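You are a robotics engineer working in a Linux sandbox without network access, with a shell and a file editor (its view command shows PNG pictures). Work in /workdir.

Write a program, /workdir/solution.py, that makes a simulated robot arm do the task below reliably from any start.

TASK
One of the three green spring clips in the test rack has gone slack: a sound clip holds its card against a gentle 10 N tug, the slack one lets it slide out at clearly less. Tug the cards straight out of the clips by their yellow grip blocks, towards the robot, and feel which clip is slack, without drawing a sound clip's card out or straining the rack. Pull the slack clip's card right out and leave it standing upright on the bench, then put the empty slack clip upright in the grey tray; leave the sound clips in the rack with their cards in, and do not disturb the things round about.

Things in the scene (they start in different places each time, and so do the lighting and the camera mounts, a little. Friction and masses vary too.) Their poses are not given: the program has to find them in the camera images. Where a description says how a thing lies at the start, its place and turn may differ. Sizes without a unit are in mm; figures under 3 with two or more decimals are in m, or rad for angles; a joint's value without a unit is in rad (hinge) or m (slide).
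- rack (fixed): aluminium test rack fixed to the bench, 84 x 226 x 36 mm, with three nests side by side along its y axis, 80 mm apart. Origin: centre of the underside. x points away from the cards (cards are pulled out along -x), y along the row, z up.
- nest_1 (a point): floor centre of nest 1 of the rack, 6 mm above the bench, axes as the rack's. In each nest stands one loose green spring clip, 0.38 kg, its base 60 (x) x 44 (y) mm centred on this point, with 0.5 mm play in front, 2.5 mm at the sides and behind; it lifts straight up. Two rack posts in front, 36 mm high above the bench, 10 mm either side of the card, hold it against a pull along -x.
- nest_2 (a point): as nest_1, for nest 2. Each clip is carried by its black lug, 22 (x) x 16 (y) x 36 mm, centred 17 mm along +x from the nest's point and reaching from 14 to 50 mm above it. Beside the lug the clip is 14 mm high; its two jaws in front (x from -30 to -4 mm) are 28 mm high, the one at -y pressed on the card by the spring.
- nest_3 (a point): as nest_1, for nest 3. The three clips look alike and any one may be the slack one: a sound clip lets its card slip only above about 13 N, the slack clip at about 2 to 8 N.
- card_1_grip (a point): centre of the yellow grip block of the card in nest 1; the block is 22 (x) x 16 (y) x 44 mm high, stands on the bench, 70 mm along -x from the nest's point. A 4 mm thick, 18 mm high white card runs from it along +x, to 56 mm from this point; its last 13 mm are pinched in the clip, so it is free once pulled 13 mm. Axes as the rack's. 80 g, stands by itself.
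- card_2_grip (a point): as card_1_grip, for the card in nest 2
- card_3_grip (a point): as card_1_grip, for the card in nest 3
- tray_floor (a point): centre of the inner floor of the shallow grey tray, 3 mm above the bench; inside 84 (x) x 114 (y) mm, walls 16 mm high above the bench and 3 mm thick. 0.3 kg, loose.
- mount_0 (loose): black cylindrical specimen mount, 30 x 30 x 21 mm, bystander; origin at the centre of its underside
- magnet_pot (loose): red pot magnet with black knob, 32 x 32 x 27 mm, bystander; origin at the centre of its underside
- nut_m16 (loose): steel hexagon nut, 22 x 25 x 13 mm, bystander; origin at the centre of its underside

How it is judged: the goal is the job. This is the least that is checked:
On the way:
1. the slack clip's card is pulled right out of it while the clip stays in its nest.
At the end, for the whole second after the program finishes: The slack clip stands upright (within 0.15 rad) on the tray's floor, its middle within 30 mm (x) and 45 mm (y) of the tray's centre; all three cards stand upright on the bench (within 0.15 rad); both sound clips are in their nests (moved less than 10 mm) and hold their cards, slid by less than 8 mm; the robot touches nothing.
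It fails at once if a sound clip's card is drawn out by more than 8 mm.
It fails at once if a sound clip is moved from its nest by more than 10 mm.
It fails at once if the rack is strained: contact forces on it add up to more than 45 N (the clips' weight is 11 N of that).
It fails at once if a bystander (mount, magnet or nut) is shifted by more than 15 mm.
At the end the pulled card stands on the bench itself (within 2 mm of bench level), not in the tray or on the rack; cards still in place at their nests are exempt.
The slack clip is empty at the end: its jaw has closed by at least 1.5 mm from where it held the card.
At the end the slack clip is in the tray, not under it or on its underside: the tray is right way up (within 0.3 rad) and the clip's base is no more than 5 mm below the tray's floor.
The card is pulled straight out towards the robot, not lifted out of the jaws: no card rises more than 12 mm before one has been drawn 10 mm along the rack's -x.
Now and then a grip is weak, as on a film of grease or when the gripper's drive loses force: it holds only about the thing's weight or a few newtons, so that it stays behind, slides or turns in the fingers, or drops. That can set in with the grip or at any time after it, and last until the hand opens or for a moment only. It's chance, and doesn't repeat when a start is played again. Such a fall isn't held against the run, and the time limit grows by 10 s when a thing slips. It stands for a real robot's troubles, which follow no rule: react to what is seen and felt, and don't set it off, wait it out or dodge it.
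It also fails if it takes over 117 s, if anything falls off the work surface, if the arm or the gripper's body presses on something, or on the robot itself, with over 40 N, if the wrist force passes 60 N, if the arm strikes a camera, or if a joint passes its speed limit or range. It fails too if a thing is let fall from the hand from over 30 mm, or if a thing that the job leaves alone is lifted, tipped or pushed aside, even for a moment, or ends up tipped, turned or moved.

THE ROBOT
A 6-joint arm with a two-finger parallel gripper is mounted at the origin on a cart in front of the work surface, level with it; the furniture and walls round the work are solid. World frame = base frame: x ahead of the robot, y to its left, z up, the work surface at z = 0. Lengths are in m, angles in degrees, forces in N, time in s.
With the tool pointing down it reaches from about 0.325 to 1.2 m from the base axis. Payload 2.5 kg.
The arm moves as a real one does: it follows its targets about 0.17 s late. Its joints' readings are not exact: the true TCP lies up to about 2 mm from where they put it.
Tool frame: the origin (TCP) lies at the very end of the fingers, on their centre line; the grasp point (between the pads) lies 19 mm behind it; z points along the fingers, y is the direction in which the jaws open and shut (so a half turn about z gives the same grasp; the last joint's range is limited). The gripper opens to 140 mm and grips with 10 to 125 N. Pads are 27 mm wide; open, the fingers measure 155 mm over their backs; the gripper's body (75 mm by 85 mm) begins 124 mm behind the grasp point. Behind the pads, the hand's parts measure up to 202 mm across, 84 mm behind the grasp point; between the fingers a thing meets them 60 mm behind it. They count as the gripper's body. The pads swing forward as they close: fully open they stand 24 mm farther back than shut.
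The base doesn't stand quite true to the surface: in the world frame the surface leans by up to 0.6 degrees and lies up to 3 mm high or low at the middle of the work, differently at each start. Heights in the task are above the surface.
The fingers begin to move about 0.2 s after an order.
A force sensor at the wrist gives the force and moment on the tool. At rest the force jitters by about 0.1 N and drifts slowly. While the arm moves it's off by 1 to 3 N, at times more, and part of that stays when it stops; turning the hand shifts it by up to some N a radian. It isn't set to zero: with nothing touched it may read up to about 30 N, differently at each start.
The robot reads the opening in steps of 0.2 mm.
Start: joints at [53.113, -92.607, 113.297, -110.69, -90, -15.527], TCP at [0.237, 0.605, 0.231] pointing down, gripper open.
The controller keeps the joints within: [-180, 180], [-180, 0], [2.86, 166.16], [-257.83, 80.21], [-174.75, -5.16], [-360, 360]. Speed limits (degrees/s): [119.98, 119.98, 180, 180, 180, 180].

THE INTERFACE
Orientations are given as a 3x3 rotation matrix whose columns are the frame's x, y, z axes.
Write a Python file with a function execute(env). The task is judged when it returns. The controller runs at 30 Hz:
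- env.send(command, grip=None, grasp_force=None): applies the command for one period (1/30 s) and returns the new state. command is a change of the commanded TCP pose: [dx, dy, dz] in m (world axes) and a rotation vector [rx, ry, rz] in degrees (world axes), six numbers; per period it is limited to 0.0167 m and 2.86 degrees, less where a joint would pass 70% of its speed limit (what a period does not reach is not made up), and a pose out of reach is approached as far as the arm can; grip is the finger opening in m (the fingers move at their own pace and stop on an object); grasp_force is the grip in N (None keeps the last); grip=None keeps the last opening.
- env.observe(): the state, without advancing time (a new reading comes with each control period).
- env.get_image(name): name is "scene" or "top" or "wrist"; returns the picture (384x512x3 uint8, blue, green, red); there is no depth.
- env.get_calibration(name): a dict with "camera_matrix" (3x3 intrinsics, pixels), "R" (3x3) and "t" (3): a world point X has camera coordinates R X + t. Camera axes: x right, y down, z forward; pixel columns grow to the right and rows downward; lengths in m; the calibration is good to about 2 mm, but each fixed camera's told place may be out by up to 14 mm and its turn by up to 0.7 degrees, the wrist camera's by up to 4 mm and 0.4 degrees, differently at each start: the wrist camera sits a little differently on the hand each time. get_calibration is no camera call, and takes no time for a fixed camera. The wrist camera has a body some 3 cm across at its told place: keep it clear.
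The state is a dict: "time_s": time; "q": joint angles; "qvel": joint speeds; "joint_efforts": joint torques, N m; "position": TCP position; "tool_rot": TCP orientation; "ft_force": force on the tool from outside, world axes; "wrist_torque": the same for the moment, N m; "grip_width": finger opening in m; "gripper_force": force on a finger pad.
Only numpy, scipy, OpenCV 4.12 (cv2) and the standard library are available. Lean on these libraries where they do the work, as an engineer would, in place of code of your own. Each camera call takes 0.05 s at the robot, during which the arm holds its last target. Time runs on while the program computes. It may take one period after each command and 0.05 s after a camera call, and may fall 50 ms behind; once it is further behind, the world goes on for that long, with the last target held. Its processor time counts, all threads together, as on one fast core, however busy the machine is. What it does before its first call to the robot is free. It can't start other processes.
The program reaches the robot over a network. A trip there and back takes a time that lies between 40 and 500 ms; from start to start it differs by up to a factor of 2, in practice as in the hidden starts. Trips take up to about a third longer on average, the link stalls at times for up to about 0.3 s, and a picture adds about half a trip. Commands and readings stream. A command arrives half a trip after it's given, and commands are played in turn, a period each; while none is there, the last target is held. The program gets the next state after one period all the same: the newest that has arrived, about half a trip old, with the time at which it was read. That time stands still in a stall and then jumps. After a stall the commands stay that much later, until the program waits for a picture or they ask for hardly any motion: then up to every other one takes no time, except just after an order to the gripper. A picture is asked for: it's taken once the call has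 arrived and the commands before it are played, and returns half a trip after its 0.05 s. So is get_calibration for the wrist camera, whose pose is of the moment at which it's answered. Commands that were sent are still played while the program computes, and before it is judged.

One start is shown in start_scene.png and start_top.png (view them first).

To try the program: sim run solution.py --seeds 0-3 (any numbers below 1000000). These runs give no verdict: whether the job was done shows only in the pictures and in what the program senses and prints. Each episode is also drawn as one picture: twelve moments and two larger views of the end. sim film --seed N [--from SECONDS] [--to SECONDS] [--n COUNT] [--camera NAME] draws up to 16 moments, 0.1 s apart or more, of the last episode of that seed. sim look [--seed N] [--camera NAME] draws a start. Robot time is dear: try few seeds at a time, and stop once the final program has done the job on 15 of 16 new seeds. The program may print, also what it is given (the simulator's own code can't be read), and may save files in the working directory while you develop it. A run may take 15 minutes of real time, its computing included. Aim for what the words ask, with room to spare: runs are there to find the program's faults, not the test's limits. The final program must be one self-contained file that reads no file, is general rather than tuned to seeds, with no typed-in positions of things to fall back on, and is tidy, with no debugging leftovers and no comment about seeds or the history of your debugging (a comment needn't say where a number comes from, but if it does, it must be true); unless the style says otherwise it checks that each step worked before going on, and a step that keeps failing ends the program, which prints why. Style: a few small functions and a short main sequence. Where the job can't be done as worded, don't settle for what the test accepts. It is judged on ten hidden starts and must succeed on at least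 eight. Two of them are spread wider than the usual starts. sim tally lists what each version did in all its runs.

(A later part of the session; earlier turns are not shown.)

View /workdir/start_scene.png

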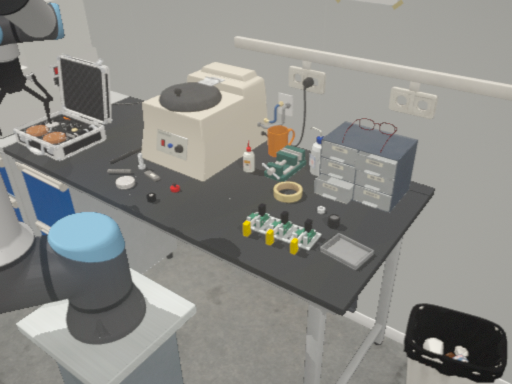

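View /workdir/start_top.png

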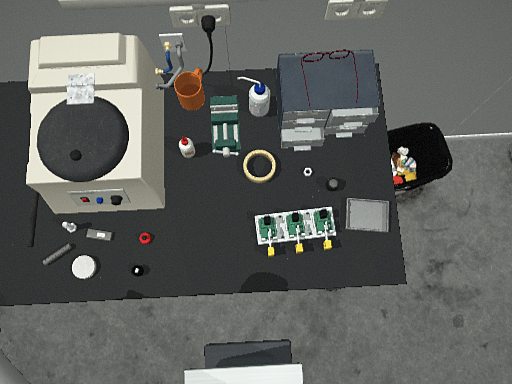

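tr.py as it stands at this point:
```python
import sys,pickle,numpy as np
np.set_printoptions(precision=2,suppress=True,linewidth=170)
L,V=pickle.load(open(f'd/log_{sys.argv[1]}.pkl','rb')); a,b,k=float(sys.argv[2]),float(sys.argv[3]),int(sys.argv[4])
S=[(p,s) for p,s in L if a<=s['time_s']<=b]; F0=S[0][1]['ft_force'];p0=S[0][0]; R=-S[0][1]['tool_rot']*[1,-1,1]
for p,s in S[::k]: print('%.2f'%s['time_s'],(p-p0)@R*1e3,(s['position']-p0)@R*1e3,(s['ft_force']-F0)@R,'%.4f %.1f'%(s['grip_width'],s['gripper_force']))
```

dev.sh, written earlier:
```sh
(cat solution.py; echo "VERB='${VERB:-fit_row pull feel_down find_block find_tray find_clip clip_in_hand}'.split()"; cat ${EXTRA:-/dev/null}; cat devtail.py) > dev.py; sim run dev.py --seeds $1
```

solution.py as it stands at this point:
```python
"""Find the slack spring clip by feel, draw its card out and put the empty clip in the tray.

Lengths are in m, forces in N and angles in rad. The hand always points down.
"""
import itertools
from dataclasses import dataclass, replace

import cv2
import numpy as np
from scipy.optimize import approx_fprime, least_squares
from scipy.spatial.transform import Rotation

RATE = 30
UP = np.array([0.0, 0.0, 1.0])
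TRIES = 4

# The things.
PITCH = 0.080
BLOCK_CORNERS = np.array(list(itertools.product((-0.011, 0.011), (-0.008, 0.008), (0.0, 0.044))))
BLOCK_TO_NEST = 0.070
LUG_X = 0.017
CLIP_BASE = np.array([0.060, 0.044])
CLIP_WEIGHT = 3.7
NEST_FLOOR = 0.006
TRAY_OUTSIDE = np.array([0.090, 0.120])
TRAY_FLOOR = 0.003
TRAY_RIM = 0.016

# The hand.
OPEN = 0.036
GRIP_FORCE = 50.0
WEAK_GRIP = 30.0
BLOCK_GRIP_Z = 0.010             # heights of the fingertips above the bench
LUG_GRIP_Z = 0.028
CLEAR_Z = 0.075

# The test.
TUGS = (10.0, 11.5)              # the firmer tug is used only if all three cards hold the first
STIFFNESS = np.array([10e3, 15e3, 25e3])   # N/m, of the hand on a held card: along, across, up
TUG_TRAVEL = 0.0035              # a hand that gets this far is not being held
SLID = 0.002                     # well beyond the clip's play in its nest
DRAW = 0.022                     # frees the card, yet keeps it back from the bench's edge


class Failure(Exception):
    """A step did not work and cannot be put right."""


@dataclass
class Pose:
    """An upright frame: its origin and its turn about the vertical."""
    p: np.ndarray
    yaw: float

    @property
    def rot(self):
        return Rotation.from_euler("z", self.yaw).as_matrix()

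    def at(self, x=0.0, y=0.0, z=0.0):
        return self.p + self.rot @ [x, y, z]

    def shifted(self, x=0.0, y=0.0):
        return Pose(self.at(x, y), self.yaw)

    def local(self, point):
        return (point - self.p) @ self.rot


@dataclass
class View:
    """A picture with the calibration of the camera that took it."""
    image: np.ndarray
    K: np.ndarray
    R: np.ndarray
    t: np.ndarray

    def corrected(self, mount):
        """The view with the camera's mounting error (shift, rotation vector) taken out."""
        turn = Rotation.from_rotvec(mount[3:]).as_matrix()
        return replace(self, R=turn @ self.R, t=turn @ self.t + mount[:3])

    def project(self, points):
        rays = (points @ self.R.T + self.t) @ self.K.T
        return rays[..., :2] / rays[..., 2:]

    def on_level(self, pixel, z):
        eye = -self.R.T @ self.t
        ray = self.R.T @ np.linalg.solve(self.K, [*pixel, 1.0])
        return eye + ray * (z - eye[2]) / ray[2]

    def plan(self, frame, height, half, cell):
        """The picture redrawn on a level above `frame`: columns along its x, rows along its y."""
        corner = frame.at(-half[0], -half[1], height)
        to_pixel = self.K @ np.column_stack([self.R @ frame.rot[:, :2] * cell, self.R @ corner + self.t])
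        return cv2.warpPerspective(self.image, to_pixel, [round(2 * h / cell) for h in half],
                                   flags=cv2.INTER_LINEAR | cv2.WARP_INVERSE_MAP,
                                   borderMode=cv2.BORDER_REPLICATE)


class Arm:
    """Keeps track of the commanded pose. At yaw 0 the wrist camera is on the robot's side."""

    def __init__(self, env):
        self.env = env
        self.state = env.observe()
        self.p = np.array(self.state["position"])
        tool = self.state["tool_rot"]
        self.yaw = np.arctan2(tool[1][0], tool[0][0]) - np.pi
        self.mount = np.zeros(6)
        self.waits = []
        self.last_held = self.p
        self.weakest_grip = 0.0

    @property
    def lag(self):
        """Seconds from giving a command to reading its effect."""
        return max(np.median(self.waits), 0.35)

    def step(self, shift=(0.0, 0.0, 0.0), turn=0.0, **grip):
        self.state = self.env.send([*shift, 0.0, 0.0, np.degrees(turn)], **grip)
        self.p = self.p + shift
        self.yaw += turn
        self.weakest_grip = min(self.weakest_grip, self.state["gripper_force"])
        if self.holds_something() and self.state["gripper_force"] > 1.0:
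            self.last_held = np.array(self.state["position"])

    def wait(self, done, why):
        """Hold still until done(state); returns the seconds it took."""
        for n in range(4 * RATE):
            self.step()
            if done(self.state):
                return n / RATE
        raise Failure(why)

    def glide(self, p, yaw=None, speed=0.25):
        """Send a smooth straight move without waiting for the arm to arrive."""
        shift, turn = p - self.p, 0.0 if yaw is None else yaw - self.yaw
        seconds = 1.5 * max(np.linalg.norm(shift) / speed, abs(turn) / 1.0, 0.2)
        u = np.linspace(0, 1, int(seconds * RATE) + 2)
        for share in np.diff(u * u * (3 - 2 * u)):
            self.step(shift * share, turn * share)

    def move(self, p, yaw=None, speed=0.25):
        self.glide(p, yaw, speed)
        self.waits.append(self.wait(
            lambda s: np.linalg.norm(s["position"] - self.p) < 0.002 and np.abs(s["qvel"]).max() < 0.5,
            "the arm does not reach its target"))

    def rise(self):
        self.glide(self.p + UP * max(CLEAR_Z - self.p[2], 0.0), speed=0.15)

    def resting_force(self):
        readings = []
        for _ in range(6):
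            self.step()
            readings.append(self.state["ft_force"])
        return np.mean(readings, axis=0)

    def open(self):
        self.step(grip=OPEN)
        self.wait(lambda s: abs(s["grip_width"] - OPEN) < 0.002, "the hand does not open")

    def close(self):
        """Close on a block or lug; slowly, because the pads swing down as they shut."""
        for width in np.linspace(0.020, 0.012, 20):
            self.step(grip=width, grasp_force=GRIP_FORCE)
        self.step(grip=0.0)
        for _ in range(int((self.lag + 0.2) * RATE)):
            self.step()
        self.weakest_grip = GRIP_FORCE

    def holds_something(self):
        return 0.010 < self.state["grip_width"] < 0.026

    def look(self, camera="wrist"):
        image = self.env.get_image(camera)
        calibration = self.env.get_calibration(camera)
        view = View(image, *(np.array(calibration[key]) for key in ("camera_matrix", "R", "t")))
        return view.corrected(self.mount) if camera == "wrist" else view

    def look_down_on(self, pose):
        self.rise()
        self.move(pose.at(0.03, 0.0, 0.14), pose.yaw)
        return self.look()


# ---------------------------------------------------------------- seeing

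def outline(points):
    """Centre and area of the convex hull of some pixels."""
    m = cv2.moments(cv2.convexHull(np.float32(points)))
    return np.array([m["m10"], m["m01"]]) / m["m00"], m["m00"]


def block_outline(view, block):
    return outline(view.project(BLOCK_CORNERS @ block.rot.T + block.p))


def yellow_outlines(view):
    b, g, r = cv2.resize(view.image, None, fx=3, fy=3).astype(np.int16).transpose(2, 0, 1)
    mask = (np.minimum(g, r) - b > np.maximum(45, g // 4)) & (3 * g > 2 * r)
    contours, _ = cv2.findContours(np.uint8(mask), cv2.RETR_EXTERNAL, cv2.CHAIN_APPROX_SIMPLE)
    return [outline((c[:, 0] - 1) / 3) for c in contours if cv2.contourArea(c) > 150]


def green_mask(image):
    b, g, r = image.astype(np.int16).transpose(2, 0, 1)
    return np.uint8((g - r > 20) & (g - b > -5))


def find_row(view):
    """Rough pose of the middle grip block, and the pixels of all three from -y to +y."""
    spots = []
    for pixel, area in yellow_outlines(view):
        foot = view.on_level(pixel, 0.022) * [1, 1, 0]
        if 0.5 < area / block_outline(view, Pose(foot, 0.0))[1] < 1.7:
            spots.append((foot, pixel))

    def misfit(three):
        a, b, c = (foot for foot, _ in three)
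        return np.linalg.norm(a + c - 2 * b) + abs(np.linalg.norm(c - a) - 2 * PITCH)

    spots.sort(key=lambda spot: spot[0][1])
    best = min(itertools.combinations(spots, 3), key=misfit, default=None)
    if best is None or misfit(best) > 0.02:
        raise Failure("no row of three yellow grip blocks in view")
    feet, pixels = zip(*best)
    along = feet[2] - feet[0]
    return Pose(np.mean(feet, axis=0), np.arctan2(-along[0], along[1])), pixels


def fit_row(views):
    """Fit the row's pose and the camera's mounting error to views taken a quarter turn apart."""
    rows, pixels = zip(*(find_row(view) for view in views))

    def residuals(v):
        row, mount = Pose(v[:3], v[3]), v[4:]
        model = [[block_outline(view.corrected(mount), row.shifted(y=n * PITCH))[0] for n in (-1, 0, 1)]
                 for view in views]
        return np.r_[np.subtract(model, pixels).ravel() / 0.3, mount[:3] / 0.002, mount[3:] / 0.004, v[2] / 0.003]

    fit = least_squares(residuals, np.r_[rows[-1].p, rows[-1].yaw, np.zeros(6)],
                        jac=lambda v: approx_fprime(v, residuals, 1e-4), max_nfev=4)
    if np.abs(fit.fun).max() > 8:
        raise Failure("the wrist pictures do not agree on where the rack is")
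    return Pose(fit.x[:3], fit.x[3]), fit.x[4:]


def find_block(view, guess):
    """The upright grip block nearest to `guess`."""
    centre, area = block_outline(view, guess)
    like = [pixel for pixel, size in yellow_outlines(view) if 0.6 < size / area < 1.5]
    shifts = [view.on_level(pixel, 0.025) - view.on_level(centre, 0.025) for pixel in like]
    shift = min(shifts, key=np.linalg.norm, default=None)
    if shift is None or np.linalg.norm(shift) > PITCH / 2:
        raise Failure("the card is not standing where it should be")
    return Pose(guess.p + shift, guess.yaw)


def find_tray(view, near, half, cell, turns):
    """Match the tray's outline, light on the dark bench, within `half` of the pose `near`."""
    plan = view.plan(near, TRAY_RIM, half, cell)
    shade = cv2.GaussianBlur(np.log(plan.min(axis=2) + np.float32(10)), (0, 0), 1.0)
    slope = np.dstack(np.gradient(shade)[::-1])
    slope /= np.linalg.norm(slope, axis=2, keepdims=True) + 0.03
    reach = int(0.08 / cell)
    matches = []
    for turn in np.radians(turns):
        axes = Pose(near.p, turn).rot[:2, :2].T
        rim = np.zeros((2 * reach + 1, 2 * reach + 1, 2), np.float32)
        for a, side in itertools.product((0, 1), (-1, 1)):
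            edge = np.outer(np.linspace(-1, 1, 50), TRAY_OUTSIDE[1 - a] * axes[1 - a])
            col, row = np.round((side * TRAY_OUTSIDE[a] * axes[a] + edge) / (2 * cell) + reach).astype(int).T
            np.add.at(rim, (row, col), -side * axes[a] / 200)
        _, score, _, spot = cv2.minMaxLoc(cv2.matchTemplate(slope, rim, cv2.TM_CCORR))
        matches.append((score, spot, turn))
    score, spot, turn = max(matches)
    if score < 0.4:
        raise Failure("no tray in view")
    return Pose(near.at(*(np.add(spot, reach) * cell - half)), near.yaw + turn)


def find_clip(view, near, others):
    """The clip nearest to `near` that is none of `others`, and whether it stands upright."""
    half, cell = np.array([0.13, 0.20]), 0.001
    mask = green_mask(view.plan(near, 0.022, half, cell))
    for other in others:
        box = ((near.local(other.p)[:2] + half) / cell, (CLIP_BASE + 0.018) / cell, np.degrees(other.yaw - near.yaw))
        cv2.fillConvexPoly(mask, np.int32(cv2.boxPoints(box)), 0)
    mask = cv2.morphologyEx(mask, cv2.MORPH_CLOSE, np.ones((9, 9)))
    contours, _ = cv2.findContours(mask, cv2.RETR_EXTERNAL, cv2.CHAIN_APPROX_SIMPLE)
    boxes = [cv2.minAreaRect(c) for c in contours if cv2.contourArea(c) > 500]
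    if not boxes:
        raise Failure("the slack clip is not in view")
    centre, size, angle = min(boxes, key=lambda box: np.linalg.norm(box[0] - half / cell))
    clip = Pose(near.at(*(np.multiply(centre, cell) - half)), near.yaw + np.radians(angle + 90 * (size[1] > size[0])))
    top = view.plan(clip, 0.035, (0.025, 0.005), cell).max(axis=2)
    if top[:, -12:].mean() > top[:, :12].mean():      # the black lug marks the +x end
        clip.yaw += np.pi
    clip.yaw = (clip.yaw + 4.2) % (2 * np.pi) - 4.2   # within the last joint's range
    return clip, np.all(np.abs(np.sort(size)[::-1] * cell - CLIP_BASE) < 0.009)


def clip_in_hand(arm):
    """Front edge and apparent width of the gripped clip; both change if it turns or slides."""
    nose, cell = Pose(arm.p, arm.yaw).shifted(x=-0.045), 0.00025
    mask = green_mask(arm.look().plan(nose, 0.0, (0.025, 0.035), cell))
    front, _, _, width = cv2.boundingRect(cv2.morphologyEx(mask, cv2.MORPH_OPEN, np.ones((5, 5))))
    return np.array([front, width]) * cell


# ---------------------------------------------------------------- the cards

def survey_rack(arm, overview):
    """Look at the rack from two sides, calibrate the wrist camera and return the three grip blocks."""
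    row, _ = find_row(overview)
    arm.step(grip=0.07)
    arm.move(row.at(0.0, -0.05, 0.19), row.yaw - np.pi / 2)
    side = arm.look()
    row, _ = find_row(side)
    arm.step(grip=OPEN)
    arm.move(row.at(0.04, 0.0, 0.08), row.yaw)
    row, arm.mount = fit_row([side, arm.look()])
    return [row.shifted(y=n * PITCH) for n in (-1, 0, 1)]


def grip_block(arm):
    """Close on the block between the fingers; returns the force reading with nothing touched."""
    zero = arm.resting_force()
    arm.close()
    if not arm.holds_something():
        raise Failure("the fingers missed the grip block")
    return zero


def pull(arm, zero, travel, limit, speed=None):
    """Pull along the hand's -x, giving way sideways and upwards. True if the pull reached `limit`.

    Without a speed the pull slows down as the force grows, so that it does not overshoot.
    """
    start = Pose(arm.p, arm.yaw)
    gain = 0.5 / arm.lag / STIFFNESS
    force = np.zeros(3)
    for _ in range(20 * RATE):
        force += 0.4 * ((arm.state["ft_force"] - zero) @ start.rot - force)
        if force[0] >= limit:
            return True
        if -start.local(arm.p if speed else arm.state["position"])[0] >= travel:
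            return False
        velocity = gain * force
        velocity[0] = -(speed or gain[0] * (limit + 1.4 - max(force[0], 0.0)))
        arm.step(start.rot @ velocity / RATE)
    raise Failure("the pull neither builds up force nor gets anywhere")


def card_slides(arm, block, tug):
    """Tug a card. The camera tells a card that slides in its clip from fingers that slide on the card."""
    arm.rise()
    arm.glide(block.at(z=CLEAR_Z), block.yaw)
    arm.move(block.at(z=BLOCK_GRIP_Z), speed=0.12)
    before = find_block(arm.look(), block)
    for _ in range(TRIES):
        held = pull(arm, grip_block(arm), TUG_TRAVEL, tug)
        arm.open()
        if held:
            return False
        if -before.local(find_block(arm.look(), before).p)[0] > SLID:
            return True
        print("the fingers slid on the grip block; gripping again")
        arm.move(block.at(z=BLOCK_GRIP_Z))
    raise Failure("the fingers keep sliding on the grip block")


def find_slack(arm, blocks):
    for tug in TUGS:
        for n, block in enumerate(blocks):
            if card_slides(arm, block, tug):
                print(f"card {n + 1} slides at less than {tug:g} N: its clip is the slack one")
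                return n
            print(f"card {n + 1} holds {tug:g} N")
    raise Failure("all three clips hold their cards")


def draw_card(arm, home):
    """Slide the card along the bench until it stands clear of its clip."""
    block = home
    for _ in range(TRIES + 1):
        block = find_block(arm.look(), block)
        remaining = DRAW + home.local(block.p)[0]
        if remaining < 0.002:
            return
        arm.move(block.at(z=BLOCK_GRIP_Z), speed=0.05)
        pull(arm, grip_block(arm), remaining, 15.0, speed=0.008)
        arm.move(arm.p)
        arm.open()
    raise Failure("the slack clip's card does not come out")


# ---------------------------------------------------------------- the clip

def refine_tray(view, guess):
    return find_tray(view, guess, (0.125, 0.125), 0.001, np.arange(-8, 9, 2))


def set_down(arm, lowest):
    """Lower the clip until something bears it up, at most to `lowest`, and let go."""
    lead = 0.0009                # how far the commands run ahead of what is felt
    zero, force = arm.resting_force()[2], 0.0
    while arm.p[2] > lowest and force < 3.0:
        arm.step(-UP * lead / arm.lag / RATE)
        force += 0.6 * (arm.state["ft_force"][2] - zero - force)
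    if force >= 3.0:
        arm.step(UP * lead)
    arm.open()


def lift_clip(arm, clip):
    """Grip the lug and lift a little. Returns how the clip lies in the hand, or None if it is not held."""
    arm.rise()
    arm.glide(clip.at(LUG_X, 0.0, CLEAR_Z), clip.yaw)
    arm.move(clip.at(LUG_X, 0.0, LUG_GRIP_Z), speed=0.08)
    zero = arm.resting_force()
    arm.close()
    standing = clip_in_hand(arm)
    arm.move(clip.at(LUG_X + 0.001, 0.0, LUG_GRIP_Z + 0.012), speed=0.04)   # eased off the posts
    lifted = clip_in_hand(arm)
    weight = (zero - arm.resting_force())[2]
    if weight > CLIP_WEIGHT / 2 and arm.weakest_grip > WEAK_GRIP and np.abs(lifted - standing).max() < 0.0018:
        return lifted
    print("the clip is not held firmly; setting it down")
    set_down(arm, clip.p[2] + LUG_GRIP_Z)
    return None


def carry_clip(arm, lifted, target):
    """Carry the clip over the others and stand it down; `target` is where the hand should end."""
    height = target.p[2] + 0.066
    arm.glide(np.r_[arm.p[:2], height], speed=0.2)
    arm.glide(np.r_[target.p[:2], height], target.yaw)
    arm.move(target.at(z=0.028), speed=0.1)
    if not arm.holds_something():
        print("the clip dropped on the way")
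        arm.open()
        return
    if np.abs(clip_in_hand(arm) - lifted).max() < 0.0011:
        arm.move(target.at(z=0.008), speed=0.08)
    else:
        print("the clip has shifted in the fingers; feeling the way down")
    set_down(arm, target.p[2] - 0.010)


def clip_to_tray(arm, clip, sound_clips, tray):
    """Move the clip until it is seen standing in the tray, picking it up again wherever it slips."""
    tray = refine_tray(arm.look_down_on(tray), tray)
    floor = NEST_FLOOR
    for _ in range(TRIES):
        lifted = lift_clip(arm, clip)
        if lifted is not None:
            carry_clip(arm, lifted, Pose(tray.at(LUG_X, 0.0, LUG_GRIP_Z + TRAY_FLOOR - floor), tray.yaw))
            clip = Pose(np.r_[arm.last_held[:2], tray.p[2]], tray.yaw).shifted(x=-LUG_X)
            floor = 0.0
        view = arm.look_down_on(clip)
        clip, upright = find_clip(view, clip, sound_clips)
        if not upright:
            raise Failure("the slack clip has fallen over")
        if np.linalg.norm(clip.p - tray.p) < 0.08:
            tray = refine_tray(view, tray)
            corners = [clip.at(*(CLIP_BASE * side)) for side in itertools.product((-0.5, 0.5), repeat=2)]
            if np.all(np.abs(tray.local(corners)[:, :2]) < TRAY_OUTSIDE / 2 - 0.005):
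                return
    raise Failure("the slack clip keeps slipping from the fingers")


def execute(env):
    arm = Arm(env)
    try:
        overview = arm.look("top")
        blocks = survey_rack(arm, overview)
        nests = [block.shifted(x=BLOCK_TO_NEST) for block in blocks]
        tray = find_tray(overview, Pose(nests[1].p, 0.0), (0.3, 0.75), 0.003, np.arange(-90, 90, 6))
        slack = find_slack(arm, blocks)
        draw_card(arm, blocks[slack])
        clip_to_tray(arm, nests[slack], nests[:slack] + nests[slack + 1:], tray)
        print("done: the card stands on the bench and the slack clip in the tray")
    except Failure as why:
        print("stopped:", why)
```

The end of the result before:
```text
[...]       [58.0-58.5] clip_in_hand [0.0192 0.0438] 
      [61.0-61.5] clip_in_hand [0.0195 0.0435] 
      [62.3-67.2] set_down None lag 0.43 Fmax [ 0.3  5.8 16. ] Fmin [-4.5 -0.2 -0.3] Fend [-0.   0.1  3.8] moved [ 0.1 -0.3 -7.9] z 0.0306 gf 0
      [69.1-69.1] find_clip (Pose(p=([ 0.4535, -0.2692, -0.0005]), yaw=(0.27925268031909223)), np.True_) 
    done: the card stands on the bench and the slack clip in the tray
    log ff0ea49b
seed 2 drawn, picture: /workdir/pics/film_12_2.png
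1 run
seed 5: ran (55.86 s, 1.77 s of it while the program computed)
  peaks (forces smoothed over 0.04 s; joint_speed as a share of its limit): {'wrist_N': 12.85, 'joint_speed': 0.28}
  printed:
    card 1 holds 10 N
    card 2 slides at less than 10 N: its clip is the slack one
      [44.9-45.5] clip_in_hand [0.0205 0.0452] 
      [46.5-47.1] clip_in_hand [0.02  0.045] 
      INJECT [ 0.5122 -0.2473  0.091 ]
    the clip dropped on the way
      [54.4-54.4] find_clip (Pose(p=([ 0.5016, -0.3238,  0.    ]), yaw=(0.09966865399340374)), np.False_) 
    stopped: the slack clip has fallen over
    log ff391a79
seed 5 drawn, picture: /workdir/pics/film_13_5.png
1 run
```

```bash
cd /workdir; python3 - <<'E'
import pickle,cv2,numpy as np
g=lambda k,i:cv2.resize(pickle.load(open(f'd/log_{k}.pkl','rb'))[1][i][1][60:290,110:400],None,fx=2.5,fy=2.5,interpolation=cv2.INTER_CUBIC)
cv2.imwrite('m.png',np.vstack([np.hstack([g('ff391a79',-1),g('ff0ea49b',-5)]),np.hstack([g('fce06652',-6),g('fce06652',-5)])]))
E
python3 tr.py fce06652 44.3 47 2
```

View /workdir/m.png

```text
44.31 [0. 0. 0.] [-0.81  0.04 -5.92] [0. 0. 0.] 0.0140 48.6
44.37 [0. 0. 0.] [-0.6   0.07 -4.05] [ 0.03 -0.35  0.63] 0.0140 48.6
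44.44 [0. 0. 0.] [-0.37  0.02 -2.09] [0.49 0.27 4.4 ] 0.0181 0.0
44.50 [0. 0. 0.] [-0.07 -0.01 -1.01] [ 0.29 -0.5   4.09] 0.0190 0.0
44.57 [0. 0. 0.] [-0.01 -0.02 -0.45] [ 0.2  -0.18  4.01] 0.0190 0.0
44.64 [0. 0. 0.] [ 0.03 -0.01 -0.17] [-0.1   0.06  4.01] 0.0190 0.0
45.26 [0. 0. 0.] [ 0.16 -0.14  0.17] [-1.76 -1.56  8.57] 0.0131 50.4
45.32 [0. 0. 0.] [ 0.17 -0.12  0.2 ] [-1.73 -1.51  8.6 ] 0.0131 50.4
45.39 [0. 0. 0.] [ 0.18 -0.17  0.19] [-1.7  -1.58  8.52] 0.0131 50.4
45.45 [0. 0. 0.] [ 0.18 -0.14  0.2 ] [-1.76 -1.51  8.39] 0.0131 50.4
45.52 [0. 0. 0.] [ 0.17 -0.15  0.18] [-1.76 -1.54  8.49] 0.0131 50.4
45.59 [0. 0. 0.] [ 0.18 -0.15  0.19] [-1.78 -1.54  8.49] 0.0131 50.4
45.67 [ 0.   -0.   -0.12] [ 0.19 -0.13  0.21] [-1.72 -1.59  8.53] 0.0131 50.4
45.73 [ 0.   -0.   -0.24] [ 0.17 -0.15  0.21] [-1.71 -1.58  8.43] 0.0131 50.4
45.79 [ 0.   -0.   -0.36] [ 0.17 -0.12  0.2 ] [-1.66 -1.6   8.55] 0.0131 50.4
45.87 [ 0.   -0.   -0.48] [ 0.16 -0.15  0.19] [-1.76 -1.54  8.6 ] 0.0131 50.4
45.92 [ 0.  -0.  -0.6] [ 0.19 -0.15  0.19] [-2.16 -1.56  9.82] 0.0131 50.4
46.00 [ 0.   -0.   -0.72] [ 0.19 -0.15  0.16] [-3.61 -1.45 12.81] 0.0131 50.8
46.06 [-0.    0.    0.18] [ 0.24 -0.18  0.15] [-5.19 -1.22 15.88] 0.0131 51.0
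46.12 [-0.    0.    0.18] [ 0.3  -0.17  0.12] [-6.86 -0.94 19.32] 0.0131 51.4
46.19 [-0.    0.    0.18] [ 0.35 -0.2   0.11] [-8.76 -0.75 22.96] 0.0131 51.7
46.27 [-0.    0.    0.18] [ 0.42 -0.2   0.09] [-10.14  -0.46  25.74] 0.0131 52.0
46.33 [-0.    0.    0.18] [ 0.26 -0.17  0.14] [-6.14 -1.32 15.6 ] 0.0131 51.1
46.39 [-0.    0.    0.18] [ 0.18 -0.15  0.22] [-2.17 -1.5   8.36] 0.0131 50.3
46.47 [-0.    0.    0.18] [ 0.1  -0.08  0.2 ] [-0.74  0.25  3.23] 0.0172 0.0
46.52 [-0.    0.    0.18] [-0.   -0.02  0.14] [-0.12 -0.16  3.9 ] 0.0314 0.0
46.59 [-0.    0.    0.96] [ 0.02 -0.01  0.18] [-0.08 -0.16  3.97] 0.0360 0.0
46.66 [-0.   0.   6.3] [-0.01  0.02  0.15] [-0.04 -0.2   3.89] 0.0360 0.0
46.73 [-0.01  0.   14.66] [-0.    0.    0.18] [-0.07 -0.2   3.91] 0.0360 0.0
46.79 [-0.02  0.   23.63] [-0.    0.01  0.18] [-0.09 -0.18  3.91] 0.0360 0.0
46.86 [-0.02  0.   30.78] [-0.04 -0.02  0.25] [ 0.05 -0.19  3.68] 0.0360 0.0
46.92 [-0.02  0.   33.7 ] [-0.16  0.    1.36] [-0.35 -0.26  3.  ] 0.0360 0.0
47.00 [ 0.74  0.   37.93] [-0.31  0.01  5.48] [ 0.45 -0.19  3.3 ] 0.0360 0.0
```

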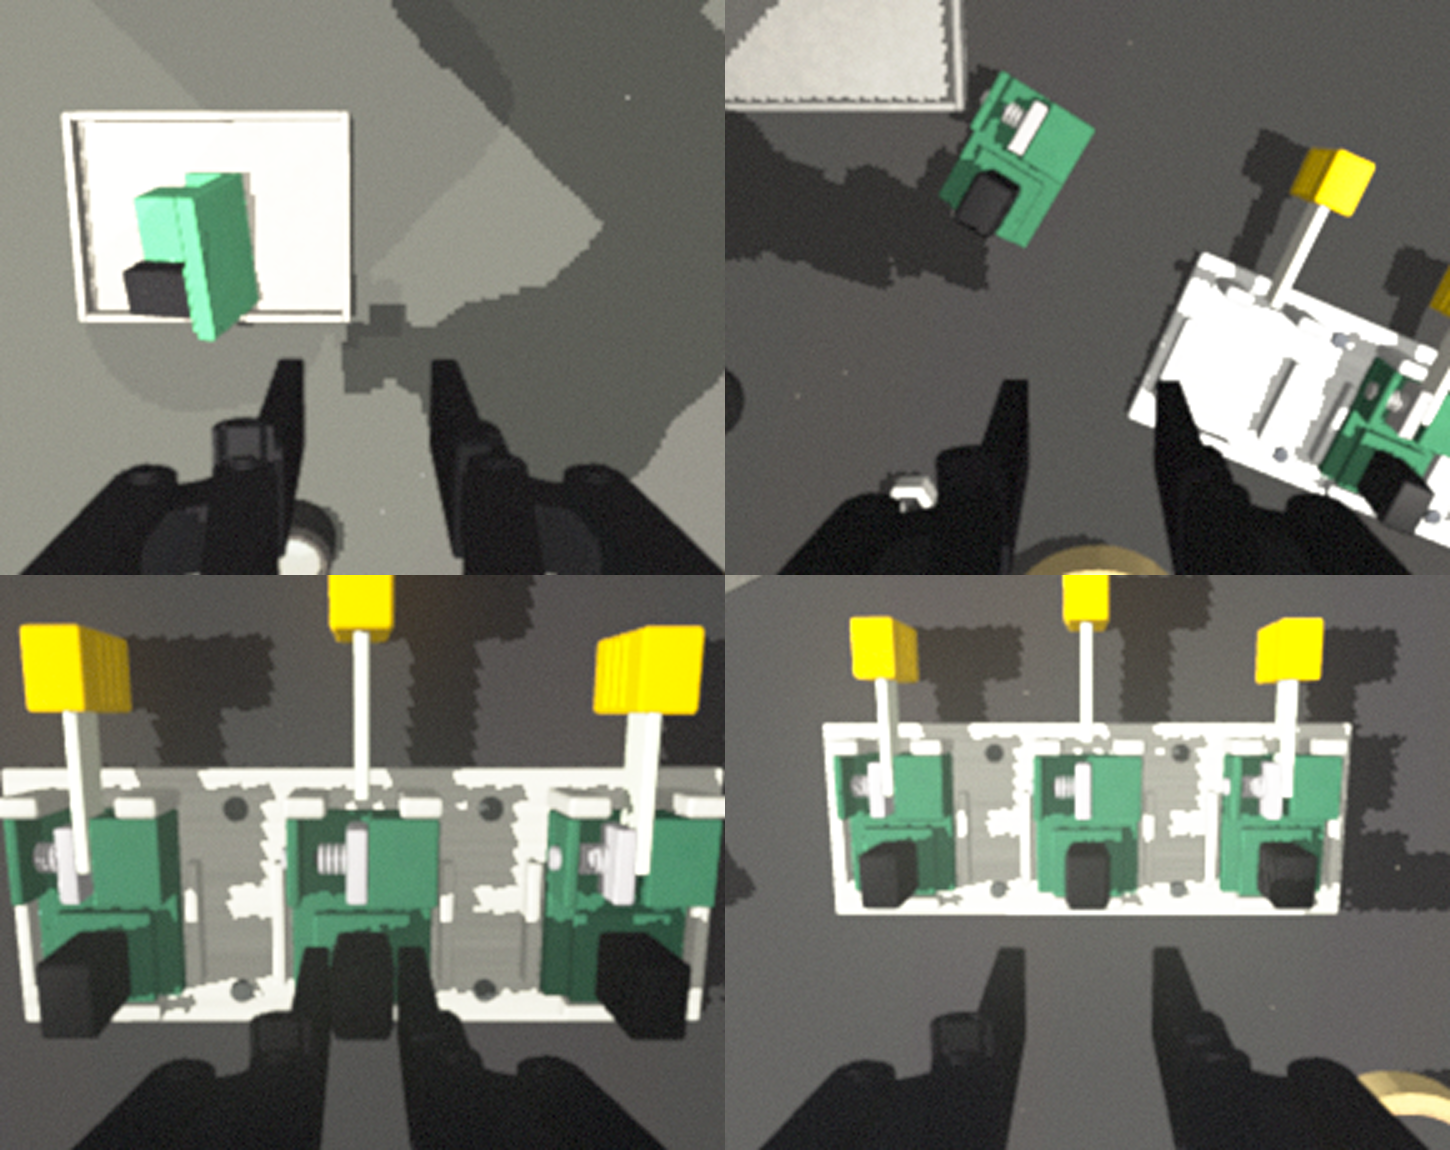

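```bash
cd /workdir; python3 - <<'E'
s=open('solution.py').read()
def rep(a,b):
    global s
    assert s.count(a)==1,a
    s=s.replace(a,b)
rep("        self.weakest_grip = 0.0\n","")
rep("""        self.weakest_grip = min(self.weakest_grip, self.state["gripper_force"])\n""","")
rep("""        for _ in range(int((self.lag + 0.2) * RATE)):
            self.step()
        self.weakest_grip = GRIP_FORCE
""","""        self.pause(self.lag + 0.2)
""")
rep("""    def wait(self, done""","""    def pause(self, seconds):
        for _ in range(int(seconds * RATE)):
            self.step()

    def wait(self, done""")
rep("""        self.glide(p, yaw, speed)
        self.waits.append(self.wait(
            lambda s: np.linalg.norm(s["position"] - self.p) < 0.002 and np.abs(s["qvel"]).max() < 0.5,
            "the arm does not reach its target"))
""","""        \"\"\"Glide and wait until the arm is there; the wait after a long move measures the lag.\"\"\"
        distance = np.linalg.norm(p - self.p)
        self.glide(p, yaw, speed)
        seconds = self.wait(lambda s: np.linalg.norm(s["position"] - p) < 0.002 and np.abs(s["qvel"]).max() < 0.5,
                            "the arm does not reach its target")
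        if distance > 0.03:
            self.waits.append(seconds)
""")
rep("        arm.move(arm.p)\n","        arm.pause(0.3)\n")
rep("""    weight = (zero - arm.resting_force())[2]
    if weight > CLIP_WEIGHT / 2 and arm.weakest_grip > WEAK_GRIP and np.abs(lifted - standing).max() < 0.0018:
        return lifted
    print("the clip is not held firmly; setting it down")
    set_down(arm, clip.p[2] + LUG_GRIP_Z)
    return None
""","""    if (zero - arm.resting_force())[2] < CLIP_WEIGHT / 2:
        print("the clip stayed behind")
        arm.open()
    elif arm.state["gripper_force"] < WEAK_GRIP or np.abs(lifted - standing).max() > 0.0018:
        print("the clip is not held firmly; setting it down")
        set_down(arm, clip.p[2] + LUG_GRIP_Z)
    else:
        return lifted
    return None
""")
open('solution.py','w').write(s)
E
VERB="pull set_down find_clip clip_in_hand" bash dev.sh 100-105
```

```text
seed 100: ran (66.13 s, 1.67 s of it while the program computed)
  peaks (forces smoothed over 0.04 s; joint_speed as a share of its limit): {'wrist_N': 15.13, 'joint_speed': 0.28}
  printed:
      [13.9-15.6] pull True lag 0.47 Fmax [10.2  0.8  9.8] Fmin [-5.7  0.1 -7.9] Fend [10.2  0.5 -7.8] moved [-0.6  0.1  0.2] z 0.0104 gf 49
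    card 1 holds 10 N
      [20.7-22.4] pull True lag 0.47 Fmax [10.3  0.8  9.4] Fmin [-5.3  0.2 -7.9] Fend [10.2  0.6 -7.9] moved [-0.6  0.   0.2] z 0.0104 gf 49
    card 2 holds 10 N
      [27.7-31.6] pull False lag 0.47 Fmax [2.2 0.8 7.5] Fmin [-3.7 -0.2 -0.7] Fend [ 2.1  0.  -0.2] moved [-3.6  0.   0.1] z 0.0105 gf 49
    card 3 slides at less than 10 N: its clip is the slack one
      [35.0-37.2] pull False lag 0.47 Fmax [2.1 1.3 6.8] Fmin [-3.3 -0.4 -0. ] Fend [ 1.  -0.2  1.2] moved [-14.6  -0.    0.1] z 0.0106 gf 49
      [49.9-50.4] clip_in_hand [0.0205 0.0435] 
      [51.3-51.8] clip_in_hand [0.0203 0.0433] 
      [56.6-57.1] clip_in_hand [0.0198 0.0442] 
      [58.0-62.4] set_down None lag 0.47 Fmax [ 0.3  6.4 17.8] Fmin [-6.4 -0.2 -0.2] Fend [0.3 0.1 3.8] moved [ 0.3 -0.3 -6.2] z 0.0272 gf 0
      [64.4-64.4] find_clip (Pose(p=([ 0.4696, -0.3925,  0.0004]), yaw=(-0.17453292519943364)), np.True_) 
    done: the card stands on the bench and the slack clip in the tray
    log ff0efaeb
seed 101: ran (49.07 s, 1.92 s of it while the program computed)
  peaks (forces smoothed over 0.04 s; joint_speed as a share of its limit): {'wrist_N': 17.72, 'joint_speed': 0.38}
  printed:
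      [14.7-18.7] pull False lag 0.50 Fmax [2.  0.4 9.4] Fmin [-4.8 -0.5 -0.9] Fend [ 1.6 -0.1 -0.4] moved [-3.6  0.   0. ] z 0.0092 gf 49
    card 1 slides at less than 10 N: its clip is the slack one
      [22.3-24.4] pull False lag 0.50 Fmax [2.3 0.2 8.4] Fmin [-4.3 -0.5 -1. ] Fend [ 0.4 -0.  -0.3] moved [-14.   0.  -0.] z 0.0092 gf 49
      [33.7-34.3] clip_in_hand [0.0198 0.0452] 
      [35.2-35.8] clip_in_hand [0.0192 0.045 ] 
      [38.6-39.2] clip_in_hand [0.0192 0.0452] 
      [40.1-45.2] set_down None lag 0.50 Fmax [ 0.3  9.6 19.9] Fmin [-3.9 -0.2 -0.1] Fend [0.  0.1 3.9] moved [ 0.1 -0.3 -6.9] z 0.0251 gf 0
      [47.4-47.4] find_clip (Pose(p=([ 0.5018, -0.2348, -0.0009]), yaw=(0.3839724354387526)), np.True_) 
    done: the card stands on the bench and the slack clip in the tray
    log ff1411fc
seed 102: ran (54.66 s, 1.21 s of it while the program computed)
  peaks (forces smoothed over 0.04 s; joint_speed as a share of its limit): {'wrist_N': 14.78, 'joint_speed': 0.33}
  printed:
      [13.4-15.2] pull True lag 0.47 Fmax [10.1  0.8  9.1] Fmin [-5.2  0.1 -7.9] Fend [10.1  0.7 -7.7] moved [-0.7  0.   0.2] z 0.0067 gf 49
    card 1 holds 10 N
      [20.3-24.2] pull False lag 0.47 Fmax [2.1 0.8 7.6] Fmin [-3.9 -0.2 -0.8] Fend [ 2.   0.  -0.3] moved [-3.6 -0.   0. ] z 0.0068 gf 49
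    card 2 slides at less than 10 N: its clip is the slack one
      [27.6-29.8] pull False lag 0.47 Fmax [2.  1.5 7.2] Fmin [-3.5 -0.1 -0.4] Fend [ 1.  -0.   0.6] moved [-15.1   0.    0.1] z 0.0068 gf 49
      [39.0-39.5] clip_in_hand [0.0205 0.0442] 
      [40.4-40.9] clip_in_hand [0.02  0.044] 
      [44.1-44.5] clip_in_hand [0.0198 0.0447] 
      [45.4-51.0] set_down None lag 0.47 Fmax [ 0.2  6.5 17.2] Fmin [-5.  -0.3 -0.3] Fend [-0.3 -0.1  3.6] moved [ 0.1 -0.3 -8.5] z 0.0212 gf 0
      [53.1-53.1] find_clip (Pose(p=([ 0.4927, -0.2072, -0.0033]), yaw=(0.3839724354387526)), np.True_) 
    done: the card stands on the bench and the slack clip in the tray
    log 006ed5a2
seed 103: ran (62.77 s, 2.05 s of it while the program computed)
  peaks (forces smoothed over 0.04 s; joint_speed as a share of its limit): {'wrist_N': 17.79, 'joint_speed': 0.3}
  printed:
      [15.1-17.0] pull True lag 0.57 Fmax [10.2  0.5 12. ] Fmin [-7.  -0.9 -8. ] Fend [10.2  0.4 -8. ] moved [-0.7  0.1  0.2] z 0.0084 gf 49
    card 1 holds 10 N
      [23.0-27.8] pull False lag 0.57 Fmax [2.1 0.3 9.5] Fmin [-5.1 -0.4 -1.4] Fend [ 1.9  0.1 -0.8] moved [-3.6  0.1  0. ] z 0.0084 gf 49
    card 2 slides at less than 10 N: its clip is the slack one
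      [31.8-34.0] pull False lag 0.57 Fmax [2.5 0.7 8.5] Fmin [-4.2 -0.2 -0.9] Fend [0.8 0.1 0.3] moved [-14.1   0.1   0. ] z 0.0085 gf 49
      [44.5-45.3] clip_in_hand [0.02  0.045] 
      [46.3-47.0] clip_in_hand [0.0195 0.0445] 
      [50.7-51.4] clip_in_hand [0.0195 0.0447] 
      [52.4-58.6] set_down None lag 0.57 Fmax [ 0.2  3.7 19.8] Fmin [-8.8 -0.1 -0.3] Fend [-0.   0.2  3.7] moved [ 0.3 -0.2 -7.6] z 0.0236 gf 0
      [61.0-61.0] find_clip (Pose(p=([ 0.4974, -0.2213, -0.0016]), yaw=(-0.20943951023931806)), np.True_) 
    done: the card stands on the bench and the slack clip in the tray
    log fe5c6751
seed 104: ran (62.57 s, 2.11 s of it while the program computed)
  peaks (forces smoothed over 0.04 s; joint_speed as a share of its limit): {'wrist_N': 14.6, 'joint_speed': 0.3}
  printed:
      [14.6-16.1] pull True lag 0.43 Fmax [10.2  0.6 10.8] Fmin [-6.3 -0.3 -7.8] Fend [10.1  0.5 -7.8] moved [-0.7  0.1  0.2] z 0.0107 gf 49
    card 1 holds 10 N
      [21.0-22.6] pull True lag 0.43 Fmax [10.2  0.6 10.1] Fmin [-5.6 -0.4 -7.9] Fend [10.1  0.6 -7.9] moved [-0.7  0.   0.2] z 0.0107 gf 49
    card 2 holds 10 N
      [27.6-31.4] pull False lag 0.43 Fmax [2.3 0.4 8.1] Fmin [-4.1 -0.3 -1. ] Fend [2.1 0.  0.1] moved [-3.6  0.   0.2] z 0.0109 gf 7
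    card 3 slides at less than 10 N: its clip is the slack one
      [34.7-37.0] pull False lag 0.43 Fmax [1.7 1.7 6.9] Fmin [-3.5 -0.1 -0. ] Fend [1.1 0.2 1.2] moved [-15.9   0.1   0.1] z 0.0109 gf 49
      [47.2-47.7] clip_in_hand [0.0208 0.0442] 
      [48.6-49.0] clip_in_hand [0.0203 0.0445] 
      [52.7-53.1] clip_in_hand [0.02  0.045] 
      [54.0-59.1] set_down None lag 0.43 Fmax [ 0.1  5.  17.4] Fmin [-6.5 -0.3 -0.3] Fend [0.  0.2 3.5] moved [ 0.2 -0.2 -8.1] z 0.0256 gf 0
      [61.0-61.0] find_clip (Pose(p=([ 0.4528, -0.3234,  0.0007]), yaw=(-0.10471975511966125)), np.True_) 
    done: the card stands on the bench and the slack clip in the tray
    log fb92beba
seed 105: ran (78.18 s, 1.99 s of it while the program computed)
  peaks (forces smoothed over 0.04 s; joint_speed as a share of its limit): {'wrist_N': 19.19, 'joint_speed': 0.29}
  printed:
      [15.3-19.4] pull False lag 0.53 Fmax [1.2 0.1 0.3] Fmin [-0.2 -0.7 -0.6] Fend [1.1 0.  0. ] moved [-3.6 -0.   0.1] z 0.0132 gf 11
    the fingers slid on the grip block; gripping again
      [23.0-25.5] pull True lag 0.53 Fmax [10.6  2.3  9.5] Fmin [-4.8 -0.9 -6.2] Fend [10.4 -0.5 -6. ] moved [-1.3  0.   0.3] z 0.0133 gf 6
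    card 1 holds 10 N
      [30.9-32.7] pull True lag 0.55 Fmax [10.4  2.8 11. ] Fmin [-5.7 -0.4 -7.2] Fend [10.2  0.2 -7.2] moved [-0.7  0.1  0.2] z 0.0133 gf 49
    card 2 holds 10 N
      [38.1-42.7] pull False lag 0.57 Fmax [1.9 2.5 9.7] Fmin [-4.7 -0.4 -0.9] Fend [ 1.8  0.2 -0.2] moved [-3.6  0.   0.1] z 0.0133 gf 49
    card 3 slides at less than 10 N: its clip is the slack one
      [46.8-49.1] pull False lag 0.57 Fmax [2.3 0.7 8.2] Fmin [-4.1 -0.5 -0.6] Fend [0.9 0.1 1.5] moved [-14.4  -0.    0.1] z 0.0134 gf 49
      [61.0-61.7] clip_in_hand [0.0208 0.045 ] 
      [62.6-63.2] clip_in_hand [0.0205 0.0447] 
      [67.8-68.4] clip_in_hand [0.0203 0.0447] 
      [69.3-74.5] set_down None lag 0.52 Fmax [ 0.2  8.8 20.8] Fmin [-5.8 -0.3  0. ] Fend [ 0.  -0.2  3.9] moved [ 0.2 -0.3 -6.5] z 0.0296 gf 0
      [76.6-76.6] find_clip (Pose(p=([ 0.4228, -0.3812,  0.0032]), yaw=(-8.881784197001252e-16)), np.True_) 
    done: the card stands on the bench and the slack clip in the tray
    log 019b1d64
seed 100 drawn, picture: /workdir/pics/film_19_100.png
seed 101 drawn, picture: /workdir/pics/film_19_101.png
seed 102 drawn, picture: /workdir/pics/film_19_102.png
seed 103 drawn, picture: /workdir/pics/film_19_103.png
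seed 104 drawn, picture: /workdir/pics/film_19_104.png
seed 105 drawn, picture: /workdir/pics/film_19_105.png
6 run
```

```bash
cd /workdir; cat > ends.py <<'E'
import sys,cv2,numpy as np
t=[]
for f in sys.argv[1:]:
    im=cv2.imread(f)[675:]; a=np.hstack([im[40:260,170:430],cv2.resize(im[140:350,770:1130],(377,220))])
    t.append(cv2.putText(a.copy(),f.split('_')[-1][:-4],(5,20),0,.7,(0,0,255),2))
while len(t)%2: t.append(t[0]*0)
m=np.vstack([np.hstack(t[i:i+2]) for i in range(0,len(t),2)])
cv2.imwrite('m.png',cv2.resize(cv2.convertScaleAbs(m,alpha=1.5),None,fx=1.3,fy=1.3,interpolation=cv2.INTER_CUBIC))
E
python3 ends.py pics/film_19_*; sed -n '1,190p' solution.py; awk 'length>120' solution.py; wc -l solution.py
```

View /workdir/m.png

```text
"""Find the slack spring clip by feel, draw its card out and put the empty clip in the tray.

Lengths are in m, forces in N and angles in rad. The hand always points down.
"""
import itertools
from dataclasses import dataclass, replace

import cv2
import numpy as np
from scipy.optimize import approx_fprime, least_squares
from scipy.spatial.transform import Rotation

RATE = 30
UP = np.array([0.0, 0.0, 1.0])
TRIES = 4

# The things.
PITCH = 0.080
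BLOCK_CORNERS = np.array(list(itertools.product((-0.011, 0.011), (-0.008, 0.008), (0.0, 0.044))))
BLOCK_TO_NEST = 0.070
LUG_X = 0.017
CLIP_BASE = np.array([0.060, 0.044])
CLIP_WEIGHT = 3.7
NEST_FLOOR = 0.006
TRAY_OUTSIDE = np.array([0.090, 0.120])
TRAY_FLOOR = 0.003
TRAY_RIM = 0.016

# The hand.
OPEN = 0.036
GRIP_FORCE = 50.0
WEAK_GRIP = 30.0
BLOCK_GRIP_Z = 0.010             # heights of the fingertips above the bench
LUG_GRIP_Z = 0.028
CLEAR_Z = 0.075

# The test.
TUGS = (10.0, 11.5)              # the firmer tug is used only if all three cards hold the first
STIFFNESS = np.array([10e3, 15e3, 25e3])   # N/m, of the hand on a held card: along, across, up
TUG_TRAVEL = 0.0035              # a hand that gets this far is not being held
SLID = 0.002                     # well beyond the clip's play in its nest
DRAW = 0.022                     # frees the card, yet keeps it back from the bench's edge


class Failure(Exception):
    """A step did not work and cannot be put right."""


@dataclass
class Pose:
    """An upright frame: its origin and its turn about the vertical."""
    p: np.ndarray
    yaw: float

    @property
    def rot(self):
        return Rotation.from_euler("z", self.yaw).as_matrix()

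    def at(self, x=0.0, y=0.0, z=0.0):
        return self.p + self.rot @ [x, y, z]

    def shifted(self, x=0.0, y=0.0):
        return Pose(self.at(x, y), self.yaw)

    def local(self, point):
        return (point - self.p) @ self.rot


@dataclass
class View:
    """A picture with the calibration of the camera that took it."""
    image: np.ndarray
    K: np.ndarray
    R: np.ndarray
    t: np.ndarray

    def corrected(self, mount):
        """The view with the camera's mounting error (shift, rotation vector) taken out."""
        turn = Rotation.from_rotvec(mount[3:]).as_matrix()
        return replace(self, R=turn @ self.R, t=turn @ self.t + mount[:3])

    def project(self, points):
        rays = (points @ self.R.T + self.t) @ self.K.T
        return rays[..., :2] / rays[..., 2:]

    def on_level(self, pixel, z):
        eye = -self.R.T @ self.t
        ray = self.R.T @ np.linalg.solve(self.K, [*pixel, 1.0])
        return eye + ray * (z - eye[2]) / ray[2]

    def plan(self, frame, height, half, cell):
        """The picture redrawn on a level above `frame`: columns along its x, rows along its y."""
        corner = frame.at(-half[0], -half[1], height)
        to_pixel = self.K @ np.column_stack([self.R @ frame.rot[:, :2] * cell, self.R @ corner + self.t])
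        return cv2.warpPerspective(self.image, to_pixel, [round(2 * h / cell) for h in half],
                                   flags=cv2.INTER_LINEAR | cv2.WARP_INVERSE_MAP,
                                   borderMode=cv2.BORDER_REPLICATE)


class Arm:
    """Keeps track of the commanded pose. At yaw 0 the wrist camera is on the robot's side."""

    def __init__(self, env):
        self.env = env
        self.state = env.observe()
        self.p = np.array(self.state["position"])
        tool = self.state["tool_rot"]
        self.yaw = np.arctan2(tool[1][0], tool[0][0]) - np.pi
        self.mount = np.zeros(6)
        self.waits = []
        self.last_held = self.p

    @property
    def lag(self):
        """Seconds from giving a command to reading its effect."""
        return max(np.median(self.waits), 0.35)

    def step(self, shift=(0.0, 0.0, 0.0), turn=0.0, **grip):
        self.state = self.env.send([*shift, 0.0, 0.0, np.degrees(turn)], **grip)
        self.p = self.p + shift
        self.yaw += turn
        if self.holds_something() and self.state["gripper_force"] > 1.0:
            self.last_held = np.array(self.state["position"])

    def pause(self, seconds):
        for _ in range(int(seconds * RATE)):
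            self.step()

    def wait(self, done, why):
        """Hold still until done(state); returns the seconds it took."""
        for n in range(4 * RATE):
            self.step()
            if done(self.state):
                return n / RATE
        raise Failure(why)

    def glide(self, p, yaw=None, speed=0.25):
        """Send a smooth straight move without waiting for the arm to arrive."""
        shift, turn = p - self.p, 0.0 if yaw is None else yaw - self.yaw
        seconds = 1.5 * max(np.linalg.norm(shift) / speed, abs(turn) / 1.0, 0.2)
        u = np.linspace(0, 1, int(seconds * RATE) + 2)
        for share in np.diff(u * u * (3 - 2 * u)):
            self.step(shift * share, turn * share)

    def move(self, p, yaw=None, speed=0.25):
        """Glide and wait until the arm is there; the wait after a long move measures the lag."""
        distance = np.linalg.norm(p - self.p)
        self.glide(p, yaw, speed)
        seconds = self.wait(lambda s: np.linalg.norm(s["position"] - p) < 0.002 and np.abs(s["qvel"]).max() < 0.5,
                            "the arm does not reach its target")
        if distance > 0.03:
            self.waits.append(seconds)

    def rise(self):
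        self.glide(self.p + UP * max(CLEAR_Z - self.p[2], 0.0), speed=0.15)

    def resting_force(self):
        readings = []
        for _ in range(6):
            self.step()
            readings.append(self.state["ft_force"])
        return np.mean(readings, axis=0)

    def open(self):
        self.step(grip=OPEN)
        self.wait(lambda s: abs(s["grip_width"] - OPEN) < 0.002, "the hand does not open")

    def close(self):
        """Close on a block or lug; slowly, because the pads swing down as they shut."""
        for width in np.linspace(0.020, 0.012, 20):
            self.step(grip=width, grasp_force=GRIP_FORCE)
        self.step(grip=0.0)
        self.pause(self.lag + 0.2)

    def holds_something(self):
        return 0.010 < self.state["grip_width"] < 0.026

    def look(self, camera="wrist"):
        image = self.env.get_image(camera)
        calibration = self.env.get_calibration(camera)
        view = View(image, *(np.array(calibration[key]) for key in ("camera_matrix", "R", "t")))
        return view.corrected(self.mount) if camera == "wrist" else view

    def look_down_on(self, pose):
        self.rise()
        self.move(pose.at(0.03, 0.0, 0.14), pose.yaw)
        return self.look()


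# ---------------------------------------------------------------- seeing
492 solution.py
```

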